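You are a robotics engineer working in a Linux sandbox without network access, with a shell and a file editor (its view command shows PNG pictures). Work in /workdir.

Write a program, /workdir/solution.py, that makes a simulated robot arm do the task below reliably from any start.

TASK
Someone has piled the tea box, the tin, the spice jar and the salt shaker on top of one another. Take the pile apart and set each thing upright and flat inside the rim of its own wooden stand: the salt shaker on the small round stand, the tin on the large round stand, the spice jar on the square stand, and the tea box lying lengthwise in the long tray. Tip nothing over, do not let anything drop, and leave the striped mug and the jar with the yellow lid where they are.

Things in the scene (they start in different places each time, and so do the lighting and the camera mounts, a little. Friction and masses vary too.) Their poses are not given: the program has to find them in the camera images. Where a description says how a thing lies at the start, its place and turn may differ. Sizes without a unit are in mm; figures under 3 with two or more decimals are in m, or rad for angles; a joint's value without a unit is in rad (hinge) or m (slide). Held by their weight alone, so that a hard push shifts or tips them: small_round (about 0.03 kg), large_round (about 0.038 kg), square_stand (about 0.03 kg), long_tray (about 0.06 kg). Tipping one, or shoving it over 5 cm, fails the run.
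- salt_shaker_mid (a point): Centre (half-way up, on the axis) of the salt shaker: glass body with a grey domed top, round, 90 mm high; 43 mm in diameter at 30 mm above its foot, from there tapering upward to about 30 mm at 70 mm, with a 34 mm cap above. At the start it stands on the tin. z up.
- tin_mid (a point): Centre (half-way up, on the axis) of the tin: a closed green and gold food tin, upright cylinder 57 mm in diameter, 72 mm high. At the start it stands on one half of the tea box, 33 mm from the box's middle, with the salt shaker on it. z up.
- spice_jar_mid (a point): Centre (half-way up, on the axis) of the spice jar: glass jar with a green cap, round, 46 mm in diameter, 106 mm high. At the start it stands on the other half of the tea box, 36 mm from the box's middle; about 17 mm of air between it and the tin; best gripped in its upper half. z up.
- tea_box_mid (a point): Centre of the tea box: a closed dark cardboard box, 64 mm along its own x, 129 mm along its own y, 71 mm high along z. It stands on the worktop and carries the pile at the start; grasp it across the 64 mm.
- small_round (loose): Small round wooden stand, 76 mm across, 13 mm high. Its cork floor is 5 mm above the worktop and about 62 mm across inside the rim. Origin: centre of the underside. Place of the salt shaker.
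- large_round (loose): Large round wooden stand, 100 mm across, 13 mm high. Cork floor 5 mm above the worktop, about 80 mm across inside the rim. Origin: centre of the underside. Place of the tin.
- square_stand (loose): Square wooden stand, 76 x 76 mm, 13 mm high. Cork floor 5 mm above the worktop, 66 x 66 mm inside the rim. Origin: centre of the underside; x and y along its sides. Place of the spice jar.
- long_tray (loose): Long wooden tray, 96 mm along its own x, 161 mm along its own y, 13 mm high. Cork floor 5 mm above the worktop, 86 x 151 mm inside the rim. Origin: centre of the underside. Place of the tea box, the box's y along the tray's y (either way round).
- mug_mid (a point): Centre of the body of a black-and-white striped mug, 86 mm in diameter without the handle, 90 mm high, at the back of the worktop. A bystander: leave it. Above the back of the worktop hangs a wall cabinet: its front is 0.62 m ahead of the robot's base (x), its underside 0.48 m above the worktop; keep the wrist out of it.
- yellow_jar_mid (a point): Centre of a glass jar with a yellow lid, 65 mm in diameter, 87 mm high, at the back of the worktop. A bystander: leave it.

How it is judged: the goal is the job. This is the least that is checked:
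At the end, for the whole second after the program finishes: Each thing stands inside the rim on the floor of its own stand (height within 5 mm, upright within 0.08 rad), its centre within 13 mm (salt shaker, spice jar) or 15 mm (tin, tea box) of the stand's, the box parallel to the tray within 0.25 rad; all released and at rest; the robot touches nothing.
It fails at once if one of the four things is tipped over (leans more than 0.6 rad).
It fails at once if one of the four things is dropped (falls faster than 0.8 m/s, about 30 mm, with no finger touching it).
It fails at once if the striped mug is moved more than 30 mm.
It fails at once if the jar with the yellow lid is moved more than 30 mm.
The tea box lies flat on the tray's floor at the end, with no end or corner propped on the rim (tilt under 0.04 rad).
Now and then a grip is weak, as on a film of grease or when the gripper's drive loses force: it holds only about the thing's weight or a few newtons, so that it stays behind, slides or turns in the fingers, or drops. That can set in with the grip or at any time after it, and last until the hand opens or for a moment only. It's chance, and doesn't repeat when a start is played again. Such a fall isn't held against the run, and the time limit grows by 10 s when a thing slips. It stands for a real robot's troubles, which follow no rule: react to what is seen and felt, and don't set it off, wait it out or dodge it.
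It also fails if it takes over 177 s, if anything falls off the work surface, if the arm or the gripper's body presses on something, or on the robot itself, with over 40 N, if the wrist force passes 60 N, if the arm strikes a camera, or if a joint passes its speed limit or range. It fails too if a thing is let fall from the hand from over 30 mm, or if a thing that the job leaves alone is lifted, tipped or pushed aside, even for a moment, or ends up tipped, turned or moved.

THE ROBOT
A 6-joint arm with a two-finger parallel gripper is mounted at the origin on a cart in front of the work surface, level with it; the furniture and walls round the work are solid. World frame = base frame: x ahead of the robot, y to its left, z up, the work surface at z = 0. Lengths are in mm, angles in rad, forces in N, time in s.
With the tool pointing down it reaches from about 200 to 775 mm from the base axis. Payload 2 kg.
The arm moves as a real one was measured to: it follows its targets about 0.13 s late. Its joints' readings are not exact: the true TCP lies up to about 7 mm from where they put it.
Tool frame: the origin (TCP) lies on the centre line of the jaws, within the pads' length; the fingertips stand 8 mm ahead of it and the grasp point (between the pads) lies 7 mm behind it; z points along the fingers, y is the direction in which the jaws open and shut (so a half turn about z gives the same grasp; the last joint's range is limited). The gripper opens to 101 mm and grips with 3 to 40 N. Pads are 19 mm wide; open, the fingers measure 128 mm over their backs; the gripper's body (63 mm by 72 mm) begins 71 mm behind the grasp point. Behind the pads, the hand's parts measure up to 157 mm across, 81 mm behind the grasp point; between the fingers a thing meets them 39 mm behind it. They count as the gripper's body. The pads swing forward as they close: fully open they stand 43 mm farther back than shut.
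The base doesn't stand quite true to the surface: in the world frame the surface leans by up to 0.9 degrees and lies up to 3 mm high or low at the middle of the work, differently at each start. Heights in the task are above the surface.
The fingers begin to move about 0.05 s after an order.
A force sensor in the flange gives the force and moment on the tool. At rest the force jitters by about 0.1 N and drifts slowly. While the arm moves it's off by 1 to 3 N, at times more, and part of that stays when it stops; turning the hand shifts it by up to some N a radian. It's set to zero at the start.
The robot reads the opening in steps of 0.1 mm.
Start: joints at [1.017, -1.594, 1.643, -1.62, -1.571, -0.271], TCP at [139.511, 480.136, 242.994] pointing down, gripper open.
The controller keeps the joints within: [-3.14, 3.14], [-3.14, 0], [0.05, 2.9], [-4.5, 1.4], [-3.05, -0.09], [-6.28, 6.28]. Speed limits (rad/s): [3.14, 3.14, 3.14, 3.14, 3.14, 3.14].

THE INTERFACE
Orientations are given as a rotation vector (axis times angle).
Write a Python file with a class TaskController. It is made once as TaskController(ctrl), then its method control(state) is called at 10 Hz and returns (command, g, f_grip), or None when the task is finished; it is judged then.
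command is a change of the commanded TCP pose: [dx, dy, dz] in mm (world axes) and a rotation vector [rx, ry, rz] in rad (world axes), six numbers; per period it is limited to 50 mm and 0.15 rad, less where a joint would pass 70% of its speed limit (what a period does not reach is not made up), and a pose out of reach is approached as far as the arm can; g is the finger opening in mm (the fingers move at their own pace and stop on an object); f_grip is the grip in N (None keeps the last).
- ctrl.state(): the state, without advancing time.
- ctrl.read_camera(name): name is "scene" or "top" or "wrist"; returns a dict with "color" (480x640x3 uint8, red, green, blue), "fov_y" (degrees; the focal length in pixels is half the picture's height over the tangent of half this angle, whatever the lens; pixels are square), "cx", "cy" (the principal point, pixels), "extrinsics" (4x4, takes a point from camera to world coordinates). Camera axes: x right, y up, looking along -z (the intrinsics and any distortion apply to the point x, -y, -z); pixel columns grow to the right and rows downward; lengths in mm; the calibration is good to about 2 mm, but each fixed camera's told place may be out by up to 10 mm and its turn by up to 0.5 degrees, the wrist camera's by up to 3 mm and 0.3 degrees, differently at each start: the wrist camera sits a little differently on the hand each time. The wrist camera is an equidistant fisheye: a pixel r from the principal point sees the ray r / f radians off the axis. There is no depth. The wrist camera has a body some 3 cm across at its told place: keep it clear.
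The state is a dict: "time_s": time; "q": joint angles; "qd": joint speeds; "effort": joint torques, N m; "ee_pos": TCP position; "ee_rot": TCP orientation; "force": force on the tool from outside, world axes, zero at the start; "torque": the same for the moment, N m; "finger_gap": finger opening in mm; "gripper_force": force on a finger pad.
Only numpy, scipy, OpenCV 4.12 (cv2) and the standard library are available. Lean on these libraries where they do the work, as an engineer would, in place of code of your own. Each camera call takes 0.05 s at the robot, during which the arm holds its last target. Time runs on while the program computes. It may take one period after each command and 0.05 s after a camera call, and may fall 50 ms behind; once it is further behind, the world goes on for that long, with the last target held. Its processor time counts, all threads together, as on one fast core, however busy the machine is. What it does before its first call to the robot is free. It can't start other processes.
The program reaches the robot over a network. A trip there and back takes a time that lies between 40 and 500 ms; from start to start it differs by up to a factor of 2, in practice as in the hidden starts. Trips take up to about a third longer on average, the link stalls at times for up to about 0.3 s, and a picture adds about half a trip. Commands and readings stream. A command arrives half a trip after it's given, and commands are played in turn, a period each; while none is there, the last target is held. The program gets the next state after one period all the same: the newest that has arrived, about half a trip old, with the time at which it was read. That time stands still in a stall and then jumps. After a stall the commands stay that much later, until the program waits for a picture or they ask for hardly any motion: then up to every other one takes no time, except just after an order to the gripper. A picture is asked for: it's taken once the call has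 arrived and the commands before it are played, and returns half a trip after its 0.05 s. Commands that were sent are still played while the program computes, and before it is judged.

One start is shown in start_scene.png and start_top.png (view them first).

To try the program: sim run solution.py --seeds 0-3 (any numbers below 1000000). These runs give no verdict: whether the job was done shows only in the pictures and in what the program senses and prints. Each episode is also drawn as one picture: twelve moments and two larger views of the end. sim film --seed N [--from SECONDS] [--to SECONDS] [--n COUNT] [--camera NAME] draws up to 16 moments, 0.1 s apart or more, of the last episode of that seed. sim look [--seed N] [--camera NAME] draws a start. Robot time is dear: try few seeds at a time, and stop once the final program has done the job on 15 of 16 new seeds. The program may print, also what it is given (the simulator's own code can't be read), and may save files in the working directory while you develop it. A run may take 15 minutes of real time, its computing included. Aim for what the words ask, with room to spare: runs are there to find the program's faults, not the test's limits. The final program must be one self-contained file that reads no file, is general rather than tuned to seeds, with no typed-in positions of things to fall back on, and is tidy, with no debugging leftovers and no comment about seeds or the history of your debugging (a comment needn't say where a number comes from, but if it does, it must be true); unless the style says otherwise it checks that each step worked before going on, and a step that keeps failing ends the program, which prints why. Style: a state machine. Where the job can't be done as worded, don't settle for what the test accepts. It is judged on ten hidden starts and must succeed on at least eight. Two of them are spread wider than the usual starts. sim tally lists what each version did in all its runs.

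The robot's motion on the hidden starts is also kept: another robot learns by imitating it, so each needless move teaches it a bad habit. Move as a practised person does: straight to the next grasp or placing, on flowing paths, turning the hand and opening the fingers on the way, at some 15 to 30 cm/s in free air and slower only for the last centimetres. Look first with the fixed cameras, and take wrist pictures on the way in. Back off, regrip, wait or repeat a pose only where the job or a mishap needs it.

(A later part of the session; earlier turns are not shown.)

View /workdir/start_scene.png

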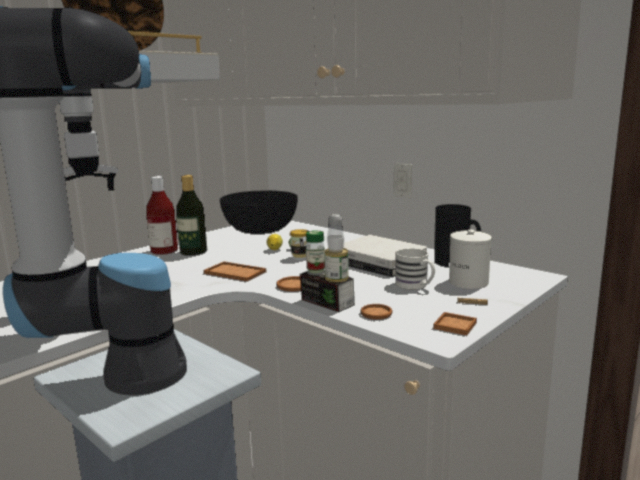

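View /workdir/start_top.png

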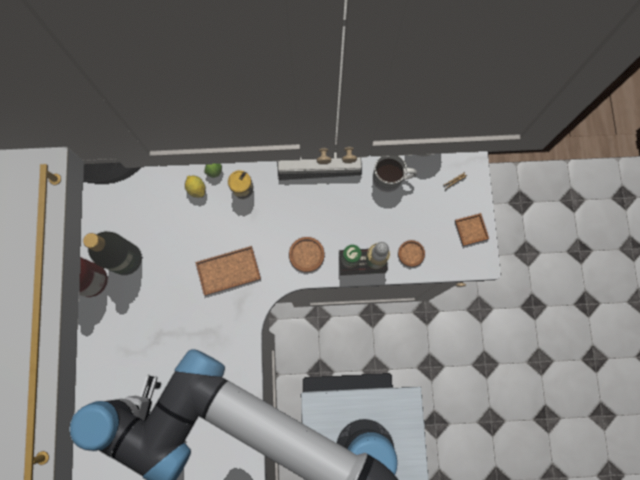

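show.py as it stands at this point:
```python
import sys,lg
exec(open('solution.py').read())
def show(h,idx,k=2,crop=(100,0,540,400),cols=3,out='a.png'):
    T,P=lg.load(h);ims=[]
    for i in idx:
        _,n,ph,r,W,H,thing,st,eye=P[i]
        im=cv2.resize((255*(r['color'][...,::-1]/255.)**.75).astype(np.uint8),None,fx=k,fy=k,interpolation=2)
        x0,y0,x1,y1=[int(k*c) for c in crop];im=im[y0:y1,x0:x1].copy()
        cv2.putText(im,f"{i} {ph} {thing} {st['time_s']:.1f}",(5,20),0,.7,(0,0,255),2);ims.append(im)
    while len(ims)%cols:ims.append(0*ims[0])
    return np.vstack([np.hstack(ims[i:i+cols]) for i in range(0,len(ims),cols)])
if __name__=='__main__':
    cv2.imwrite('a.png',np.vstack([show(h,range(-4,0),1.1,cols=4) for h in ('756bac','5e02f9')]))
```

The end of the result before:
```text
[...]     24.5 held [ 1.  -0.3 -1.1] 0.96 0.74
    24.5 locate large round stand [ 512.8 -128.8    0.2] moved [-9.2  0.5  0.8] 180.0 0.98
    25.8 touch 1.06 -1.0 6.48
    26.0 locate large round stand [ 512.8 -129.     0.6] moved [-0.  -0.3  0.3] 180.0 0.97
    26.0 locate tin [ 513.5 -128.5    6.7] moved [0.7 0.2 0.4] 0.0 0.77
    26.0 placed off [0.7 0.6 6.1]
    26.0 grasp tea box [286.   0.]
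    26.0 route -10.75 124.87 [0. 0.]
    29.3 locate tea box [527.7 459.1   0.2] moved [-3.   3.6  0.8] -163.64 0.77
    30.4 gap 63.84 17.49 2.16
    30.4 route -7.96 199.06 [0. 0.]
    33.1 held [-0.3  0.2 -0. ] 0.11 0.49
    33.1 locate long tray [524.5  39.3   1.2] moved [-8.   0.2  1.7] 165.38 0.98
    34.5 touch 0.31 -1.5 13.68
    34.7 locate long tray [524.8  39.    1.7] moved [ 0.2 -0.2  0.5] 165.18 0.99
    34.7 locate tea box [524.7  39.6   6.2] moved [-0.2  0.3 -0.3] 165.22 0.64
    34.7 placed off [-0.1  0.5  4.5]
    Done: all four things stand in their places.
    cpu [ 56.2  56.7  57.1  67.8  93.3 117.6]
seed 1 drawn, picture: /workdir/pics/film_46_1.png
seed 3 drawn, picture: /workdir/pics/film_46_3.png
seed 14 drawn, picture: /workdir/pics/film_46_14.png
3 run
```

```bash
cd /workdir; cat > show.py <<'E'
import sys,lg
exec(open('solution.py').read())
np.set_printoptions(precision=1,suppress=True,linewidth=200)
def context(h):
    """yield (picture, pose, record, next record) for the wrist pictures"""
    T,P=lg.load(h);W=[p for p in P if p[1]=='wrist'];st=W[0][7]
    p0=pose_of(st['ee_pos'],Rotation.from_rotvec(st['ee_rot']).as_matrix(),0);pic=Picture(W[0][3],True)
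    mount=in_hand(Body(None,pic.eye,pic.axes),p0);out=[]
    for i,r in enumerate(W[1:],1):
        pic=Picture(r[3],True);rot=pic.axes@mount.rot.T;pose=pose_of(pic.eye-rot@mount.pos,rot,4);pic.eye=pic.eye+rot@r[8]
        out.append((pic,pose,r,W[min(i+1,len(W)-1)]))
    return out
def overlay(pic,bodies,blockers,title,k=2,crop=(150,30,450,370)):
    im=cv2.resize((255*np.clip(pic.rgb[...,::-1]*.85,0,1)**.7).astype(np.uint8),None,fx=k,fy=k,interpolation=2)
    for b in bodies:
        for p in Edges(pic,b,blockers+[o for o in bodies if o is not b]).pixels: cv2.circle(im,tuple(((p+.5)*k-.5).round().astype(int)),1,(255,0,255),-1)
    x0,y0,x1,y1=[int(k*c) for c in crop];im=im[y0:y1,x0:x1].copy();cv2.putText(im,title,(5,20),0,.6,(0,0,255),2);return im
def sheet(ims,cols,out='a.png'):
    while len(ims)%cols:ims.append(0*ims[0])
    cv2.imwrite(out,np.vstack([np.hstack(ims[i:i+cols]) for i in range(0,len(ims),cols)]))
def standard(h,idx,**kw):
    C=context(h);ims=[]
    for i in idx:
        pic,pose,r,nx=C[i];thing=r[6];job=[j for j in JOBS if j.thing==thing][0];W={k:Body(SHAPES[k],*v) for k,v in nx[4].items()}
        if r[2]=='CARRY': B=[in_world(Body(SHAPES[thing],*(nx[5] or r[5])),pose),W[job.stand]];g=job.width
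        else: B=[W[thing]]+([W[job.stand]] if r[2]=='RELEASE' else []);g=job.width+22
        ims.append(overlay(pic,B,[Hand(pose,g)],f"{h} {i} {r[2]} {r[7]['time_s']:.1f}",**kw))
    return ims
if __name__=='__main__':
    sheet(sum([standard(a.split(':')[0],eval(a.split(':')[1]+',')) for a in sys.argv[1:]],[]),3)
E
python3 show.py 742356:0,1,2 0fd01b:4,5,7,8,10,11
```

View /workdir/a.png

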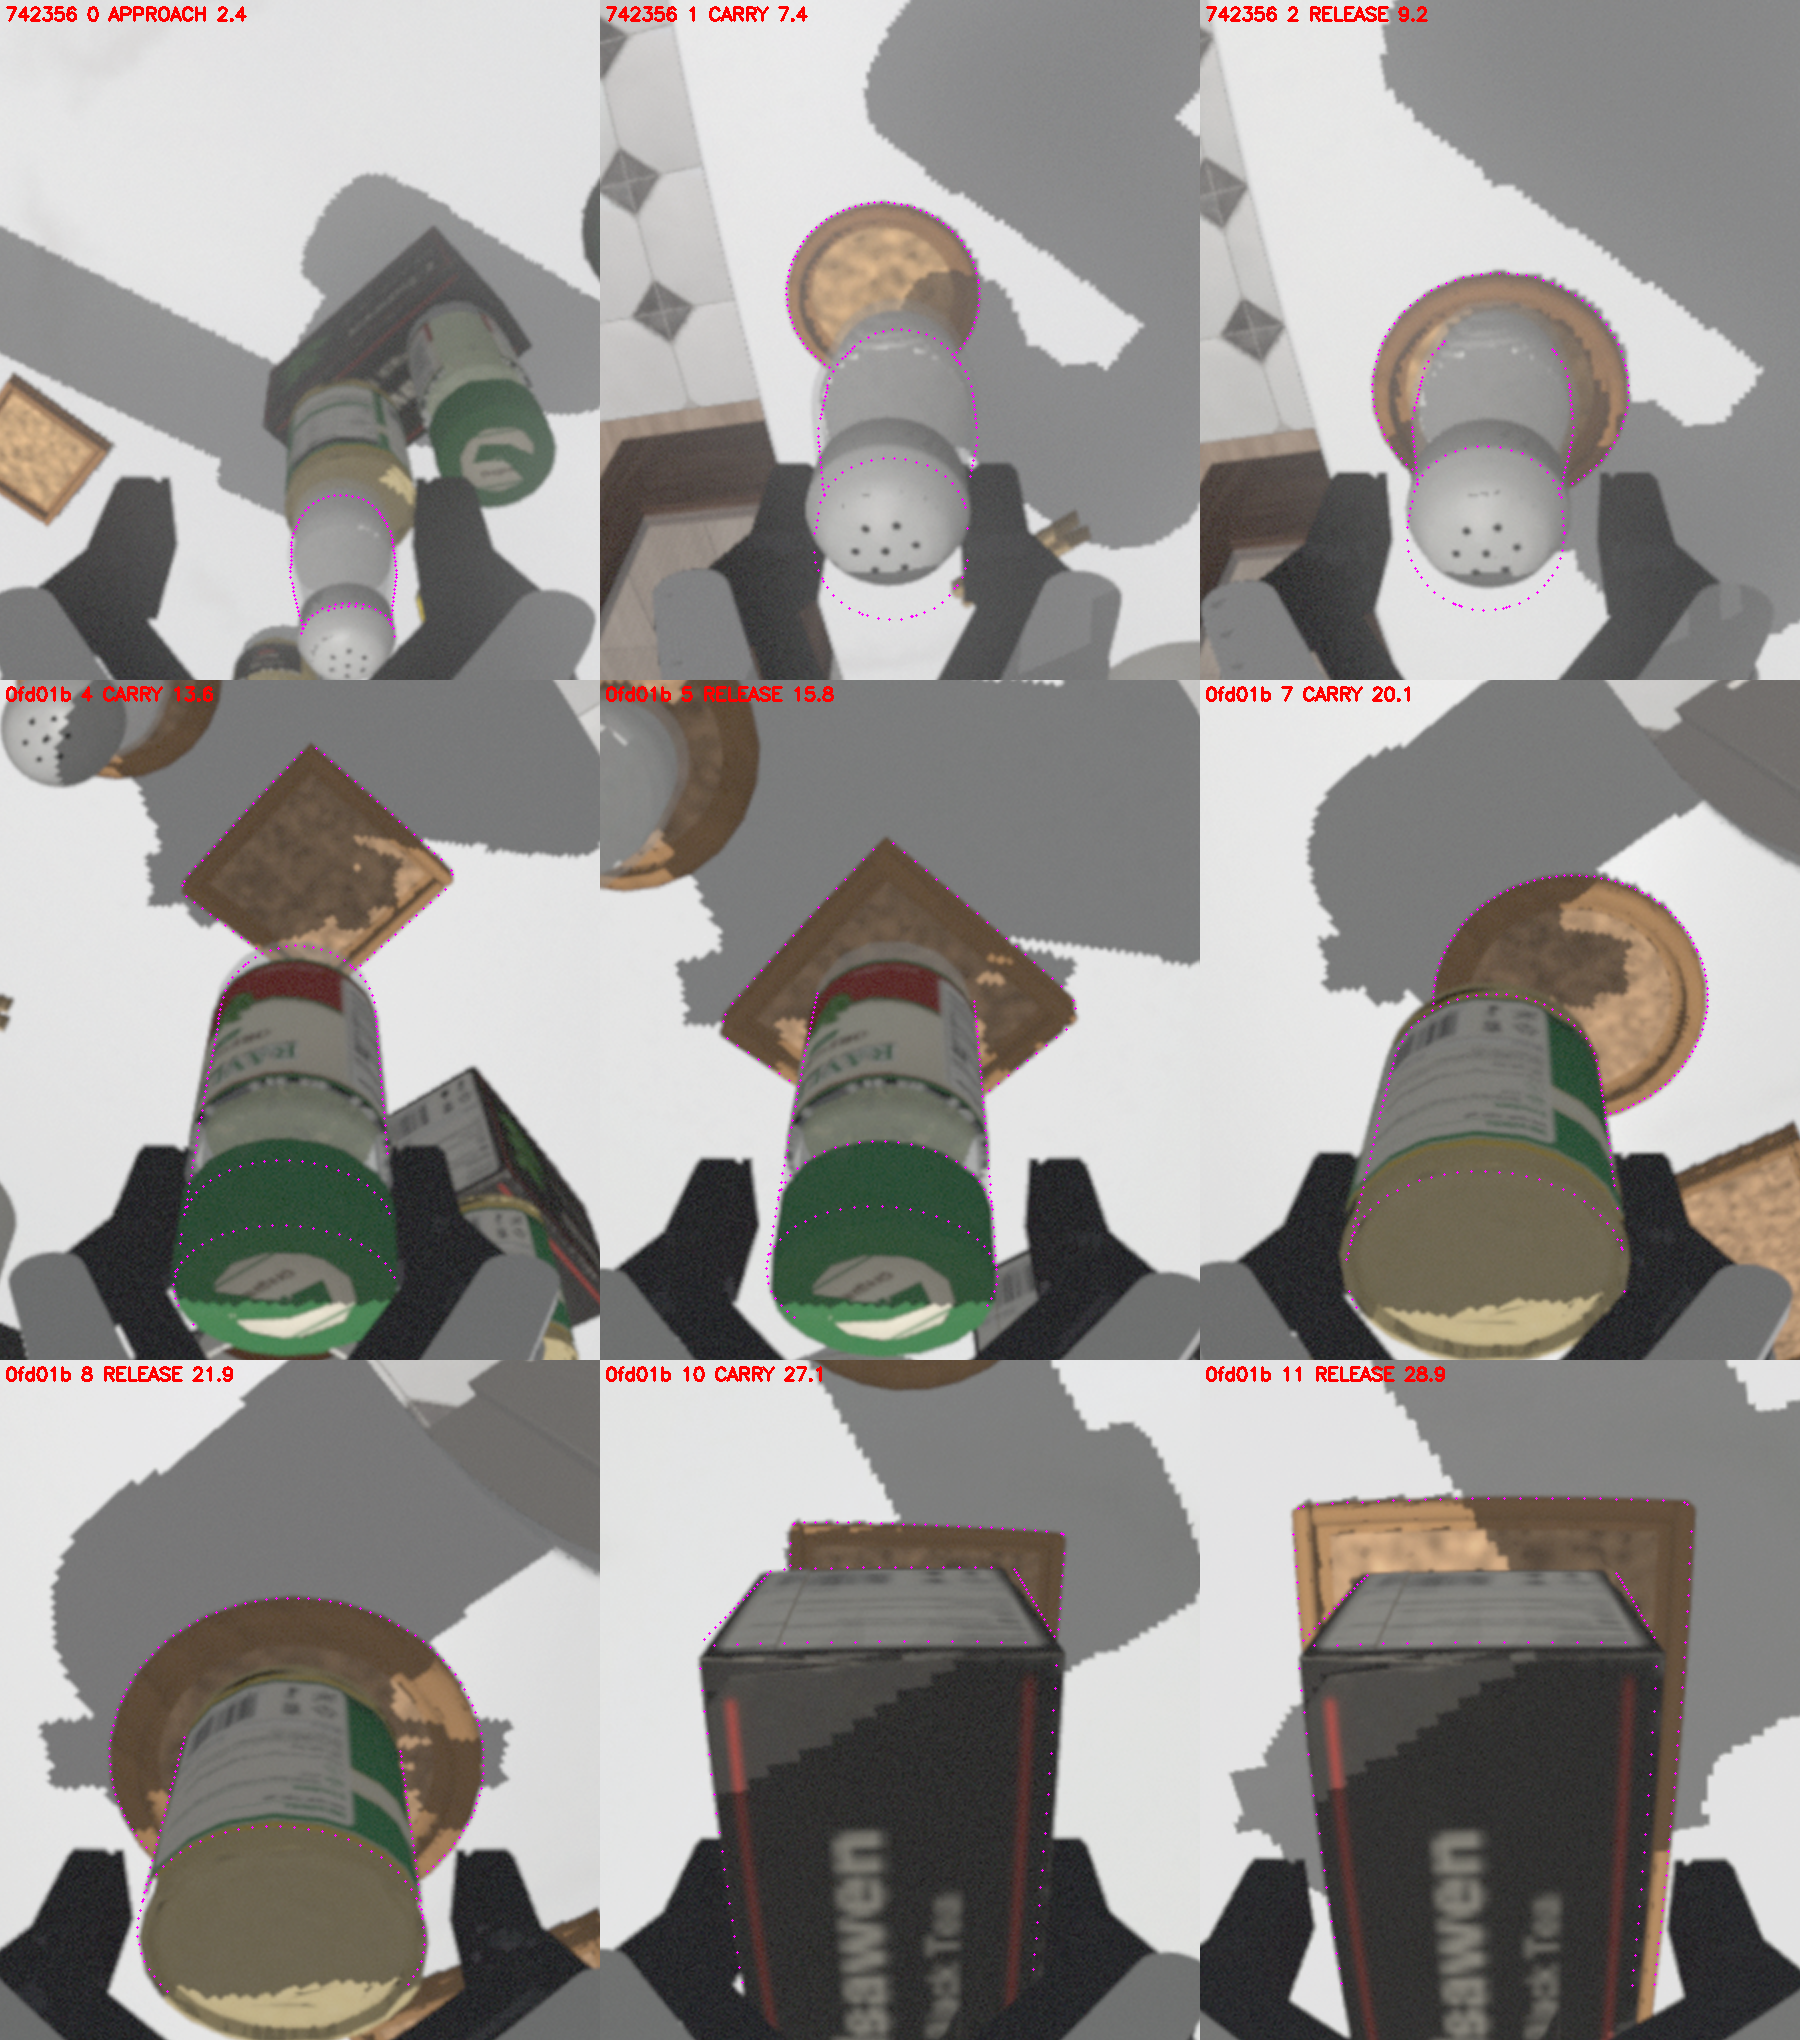

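```bash
cd /workdir; cat > t5.py <<'E'
from show import *
import glob
ims=[]
for h in ('0fd01b','074304','742356'):
    for i,(pic,pose,r,nx) in enumerate(context(h)):
        thing=r[6];job=[j for j in JOBS if j.thing==thing][0]
        if r[2]=='CARRY':continue
        W={k:Body(SHAPES[k],*v) for k,v in nx[4].items()};hand=Hand(pose,job.width+22);oth=[hand]+[b for k,b in W.items() if k!=thing and b.shape.height>20]
        best=[]
        for dz in np.arange(-10,11,2.5):
            b=search(pic,W[thing].shifted(dz*UP),oth,level_shifts(12));(b,),a=refine(pic,[b],oth,standing(3,3,0.02),(4,3,3));best.append((a,b))
        a,b=max(best,key=lambda x:x[0])
        d=(b.pos-W[thing].pos)@turned(pose[3]);v=(W[thing].middle-pic.eye)@turned(pose[3])
        print(h,i,r[2][:3],thing,'diff(cam side, across, up)',d,round(a,2),'view',v)
        if h=='0fd01b' and i in(3,5,6,8):ims+= [overlay(pic,[b],oth,f'{i} free',3,(170,100,470,400))]
sheet(ims,2)
E
python3 t5.py
```

View /workdir/a.png

```text
0fd01b 0 APP salt shaker diff(cam side, across, up) [0.8 0.1 1.1] 0.8 view [-194.3   44.3 -225.2]
0fd01b 2 REL salt shaker diff(cam side, across, up) [-0.9 -0.  -0.8] 0.79 view [-126.     8.8 -158.4]
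0fd01b 3 APP spice jar diff(cam side, across, up) [0.9 0.3 1. ] 0.74 view [-183.5  -44.5 -212.9]
0fd01b 5 REL spice jar diff(cam side, across, up) [-3.1 -0.2  0.8] 0.62 view [-129.1    8.9 -149. ]
0fd01b 6 APP tin diff(cam side, across, up) [ 1.4 -0.   2.1] 0.86 view [-194.5  -26.1 -188.4]
0fd01b 8 REL tin diff(cam side, across, up) [-0.  -0.1 -3.6] 0.64 view [-117.     9.1 -144.1]
0fd01b 9 APP tea box diff(cam side, across, up) [ 0.1  1.1 -3.2] 0.77 view [ -49.2   36.1 -221.3]
0fd01b 11 REL tea box diff(cam side, across, up) [ 0.4 -1.1  4. ] 0.69 view [ -98.6    8.4 -163.1]
074304 0 APP salt shaker diff(cam side, across, up) [-7.9  2.  -9. ] 0.87 view [-209.2   70.7 -228.7]
074304 2 REL salt shaker diff(cam side, across, up) [-1.8  0.2 -2.6] 0.93 view [-115.6   10.7 -168.7]
074304 3 APP spice jar diff(cam side, across, up) [-1.4 -0.4 10.1] 0.9 view [-204.1   -9.2 -166.2]
074304 5 REL spice jar diff(cam side, across, up) [-0.2 -0.   8.1] 0.59 view [-144.7   10.2 -136.4]
074304 6 APP tin diff(cam side, across, up) [-0.3  0.1 -0.6] 0.82 view [ -68.3   31.8 -200.1]
074304 7 APP tin diff(cam side, across, up) [-1.6 -0.1 -1.4] 0.88 view [-193.    -0.7 -201.7]
074304 9 REL tin diff(cam side, across, up) [-0.3 -0.  -5.6] 0.74 view [-124.1   11.2 -143.2]
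074304 10 APP tea box diff(cam side, across, up) [-3.   1.4 -5.8] 0.99 view [-166.8   30.6 -219.9]
074304 12 REL tea box diff(cam side, across, up) [-1.2 -0.2 -0.5] 0.87 view [-100.1   10.4 -162.6]
742356 0 APP salt shaker diff(cam side, across, up) [-4.7 -0.3 -4.9] 0.86 view [-211.5  -12.6 -234.9]
742356 2 REL salt shaker diff(cam side, across, up) [ 5.5  0.  -1.6] 0.75 view [-109.6    8.9 -168.2]
742356 3 APP spice jar diff(cam side, across, up) [-6.2 -0.4 -9.2] 0.74 view [-177.6  -26.1 -234.4]
742356 5 REL spice jar diff(cam side, across, up) [-2.2 -0.2 -3.4] 0.68 view [-111.5    8.5 -170. ]
742356 6 APP tin diff(cam side, across, up) [-1.9 -0.1 -7.8] 0.9 view [-177.7   -3.  -216.9]
742356 8 REL tin diff(cam side, across, up) [-0.2  0.1 -0. ] 0.75 view [-100.6    8.3 -162.4]
742356 9 APP tea box diff(cam side, across, up) [-0.1  0.  -0.4] 0.82 view [-122.3   11.1 -235. ]
742356 11 REL tea box diff(cam side, across, up) [ -5.8  -3.5 -10.7] 0.63 view [-100.2    8.1 -162.7]
```

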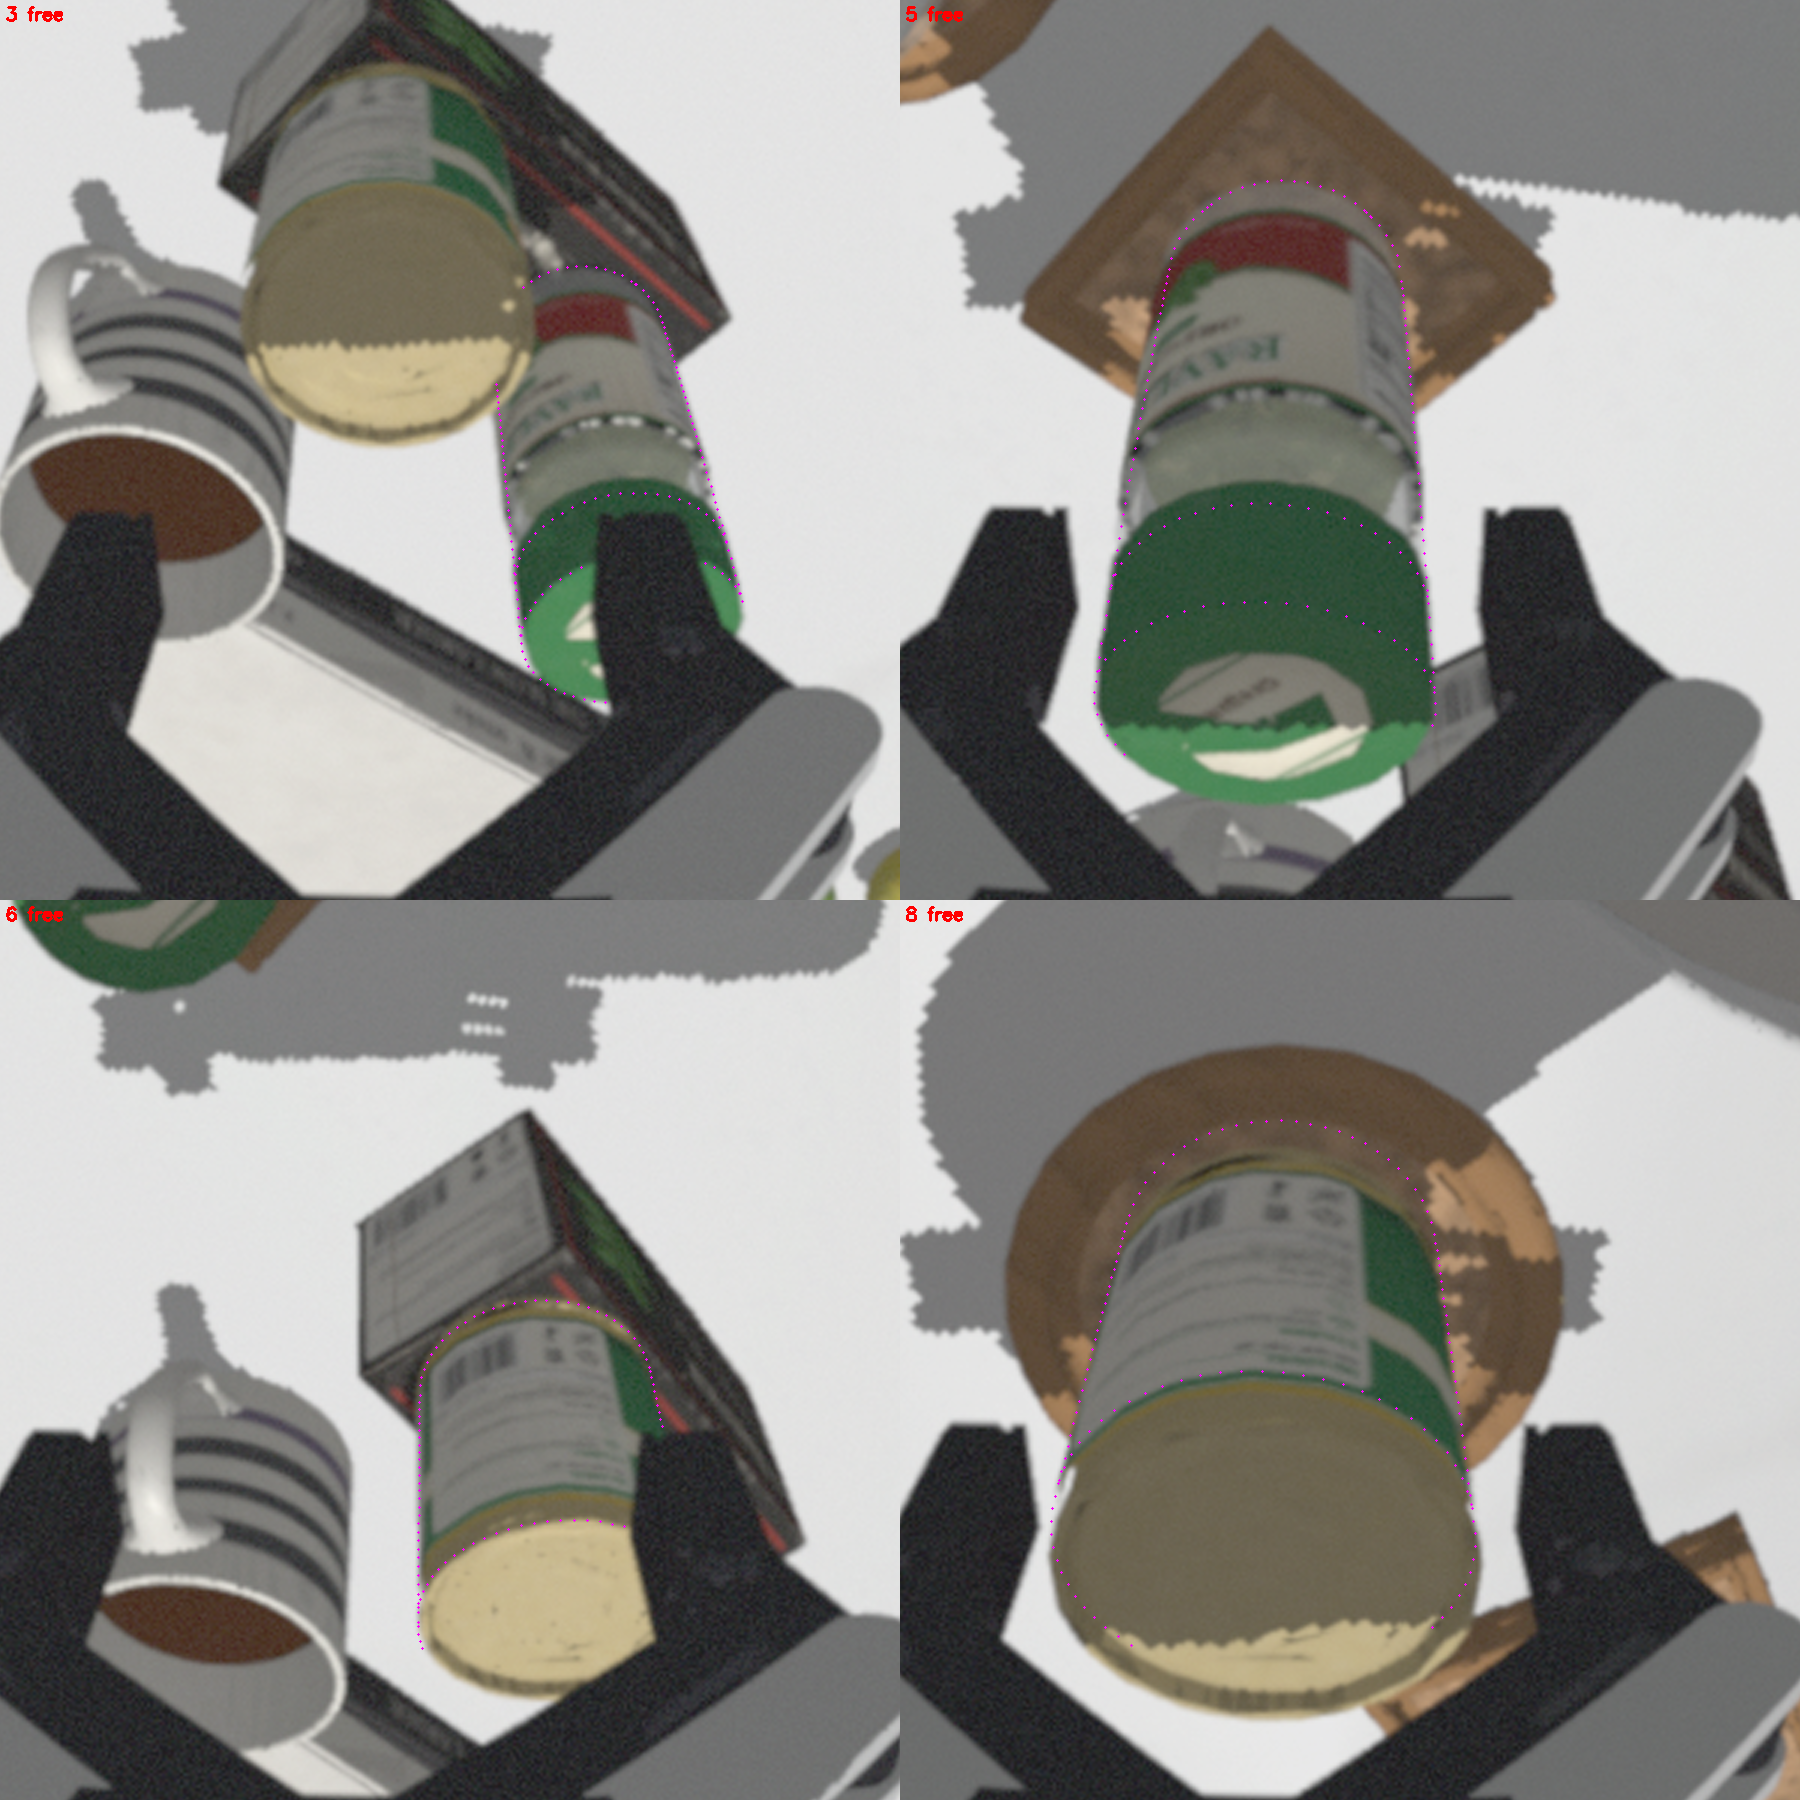

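```bash
cd /workdir; cat > t6.py <<'E'
from show import *
import pickle
V=[]
for f in ['756bac','4d8101','0af42c','ece0e3','d28c62']:
    d=pickle.load(open(f'data/t_{f}.pkl','rb'));o=d['o']
    for tag,c,st,p,_ in d['pics'][1:4]:
        pic=Picture(c,True);u=heading(o['th']);jar=np.r_[o['jar'],71]
        B=[Body(SHAPES['spice jar'],jar),Body(SHAPES['tin'],jar+69*u),Body(SHAPES['salt shaker'],jar+69*u+72*UP),Body(SHAPES['tea box'],jar+36*u-71*UP,turned(o['th']-np.pi/2))]
        for i,(reach,z,grp) in enumerate([(32,8,[1,2,3]),(14,1.5,[2]),(8,1.5,[]),(10,1.5,[])]):
            oth=B[:i]+B[i+1:];b=search(pic,B[i],oth,level_shifts(reach));(b,),a=refine(pic,[b],oth,standing(3,z,.1),(5,3,3));dl=b.pos-B[i].pos;B[i]=b
            for k in grp:B[k]=B[k].shifted(dl)
        V.append((pic,B))
# sharpness of the true gradient at the model's edges
def sharp(pic,b,oth):
    e=Edges(pic,b,oth);g=np.linalg.norm(pic.sample((e.pixels+e.normals*.8)[:,None])-pic.sample((e.pixels-e.normals*.8)[:,None]),axis=-1)[:,0]
    return np.mean(g/(g+.08))
def ev(shape,i,free,sel=slice(None)):
    S=[];Z=[]
    for pic,B in V[sel]:
        oth=B[:i]+B[i+1:];b=search(pic,Body(shape,B[i].pos),oth,level_shifts(4));(b,),a=refine(pic,[b],oth,standing(3,free,0),(4,3,3));S.append((a,sharp(pic,b,oth)));Z.append((b.pos-B[i].pos)[2])
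    return np.mean(S,0)*100,np.mean(Z),np.std(Z)
def jar(zc=86,rf=20,rb=23,rc=23,rt=23): return Lathe((0,rf,ANY,None),(4,rb,ANY,None),(zc-.1,rb,ANY,None),(zc,rc,GREEN,ANY),(104.5,rc,GREEN,None),(106,rt,GREEN,ANY))
for k,vals in dict(zc=(84,85,86,87,88,89),rf=(18,20,22),rb=(21.5,22,22.5,23),rc=(22,22.5,23,23.5),rt=(21,22,23)).items():
    for v in vals: print('jar',k,v,*ev(jar(**{k:v}),0,8))
def tin(zb=66,rf=28.5,rb=28): return Lathe((0,rf,ANY,None),(2,rf,ANY,None),(2.1,rb,ANY,None),(zb,rb,WARM,ANY),(69,rb,WARM,None),(70,28.5,WARM,None),(72,28.5,WARM,None))
for k,vals in dict(zb=(64,65,66,67,68),rf=(26.5,27.5,28.5),rb=(27,27.5,28,28.5)).items():
    for v in vals: print('tin',k,v,*ev(tin(**{k:v}),1,1))
E
python3 t6.py; python3 - <<'E'
import sys;sys.path.insert(0,'/workdir')
from show import *
C=context('0fd01b');ims=[]
for i in (2,6,9):
    pic,pose,r,nx=C[i];g=[j for j in JOBS if j.thing==r[6]][0].width+22;h=Hand(pose,g)
    u,v=np.meshgrid(np.arange(0,640,4),np.arange(0,480,4));d=(np.stack([u,v],-1).reshape(-1,2)-pic.centre)/pic.focal;a=np.linalg.norm(d,axis=1,keepdims=True)
    P=pic.eye+300*np.c_[d*np.sin(a)/a,np.cos(a)]@pic.axes.T;m=h.hides(P,pic.eye)
    im=overlay(pic,[],[],'',1,(0,0,640,480));im[v.ravel()[m],u.ravel()[m]]=(0,255,0);ims.append(im)
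sheet(ims,3)
E
```

View /workdir/a.png

```text
jar zc 84 [86.6 71.1] -1.7786431735918626 1.5506801333620188
jar zc 85 [88.  71.5] -1.2492000609260592 1.454335758863629
jar zc 86 [88.4 71.6] -0.753684753468669 1.3730634209527273
jar zc 87 [88.3 71.3] -0.23694468510995062 1.0822410969980814
jar zc 88 [86.2 70.6] 0.11390169795384869 0.7692027726279863
jar zc 89 [83.9 69.6] 0.16199212403873087 0.6639836495838466
jar rf 18 [88.4 71.6] -0.753684753468669 1.3730634209527273
jar rf 20 [88.4 71.6] -0.753684753468669 1.3730634209527273
jar rf 22 [88.9 71.8] -0.9278002831398718 0.9930006641384521
jar rb 21.5 [78.6 65.8] -0.7089667912825216 1.4406793153164368
jar rb 22 [81.8 67.6] 0.15409623750628326 1.4208435059217317
jar rb 22.5 [84.3 70.4] 0.12643461300812647 1.3289723492546353
jar rb 23 [88.4 71.6] -0.753684753468669 1.3730634209527273
jar rc 22 [80.7 68.6] 1.3791460874852666 1.0519096289902177
jar rc 22.5 [87.1 71.3] 0.8373029610040997 1.064158417633754
jar rc 23 [88.4 71.6] -0.753684753468669 1.3730634209527273
jar rc 23.5 [88.3 72.3] -2.10888180755053 1.5137572709791298
jar rt 21 [78.1 68.6] 3.5249180244750393 0.979529290455082
jar rt 22 [89.5 73.1] 2.704989771500103 1.1153569470304907
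jar rt 23 [88.4 71.6] -0.753684753468669 1.3730634209527273
tin zb 64 [74.8 63.1] 0.047178638997123316 0.10909127549725384
tin zb 65 [75.2 62.6] 0.020235284485952812 0.09981155292001483
tin zb 66 [77.  63.6] 0.054142535905912344 0.08363148633314937
tin zb 67 [77.8 64.1] 0.05689551500354639 0.0793445904517295
tin zb 68 [77.5 64.3] 0.04292631048346891 0.08255040043275849
tin rf 26.5 [79.5 64.5] 0.023250509888077885 0.08827379164173647
tin rf 27.5 [79.4 63.1] 0.02578395926236112 0.09374461592435683
tin rf 28.5 [77.  63.6] 0.054142535905912344 0.08363148633314937
tin rb 27 [72.2 59.5] 0.013426270076460392 0.056701516332919796
tin rb 27.5 [75.6 60.6] 0.0303180440343444 0.07901964791712693
tin rb 28 [77.  63.6] 0.054142535905912344 0.08363148633314937
tin rb 28.5 [82.  67.1] -0.0022400708400084567 0.08065980005595051
```

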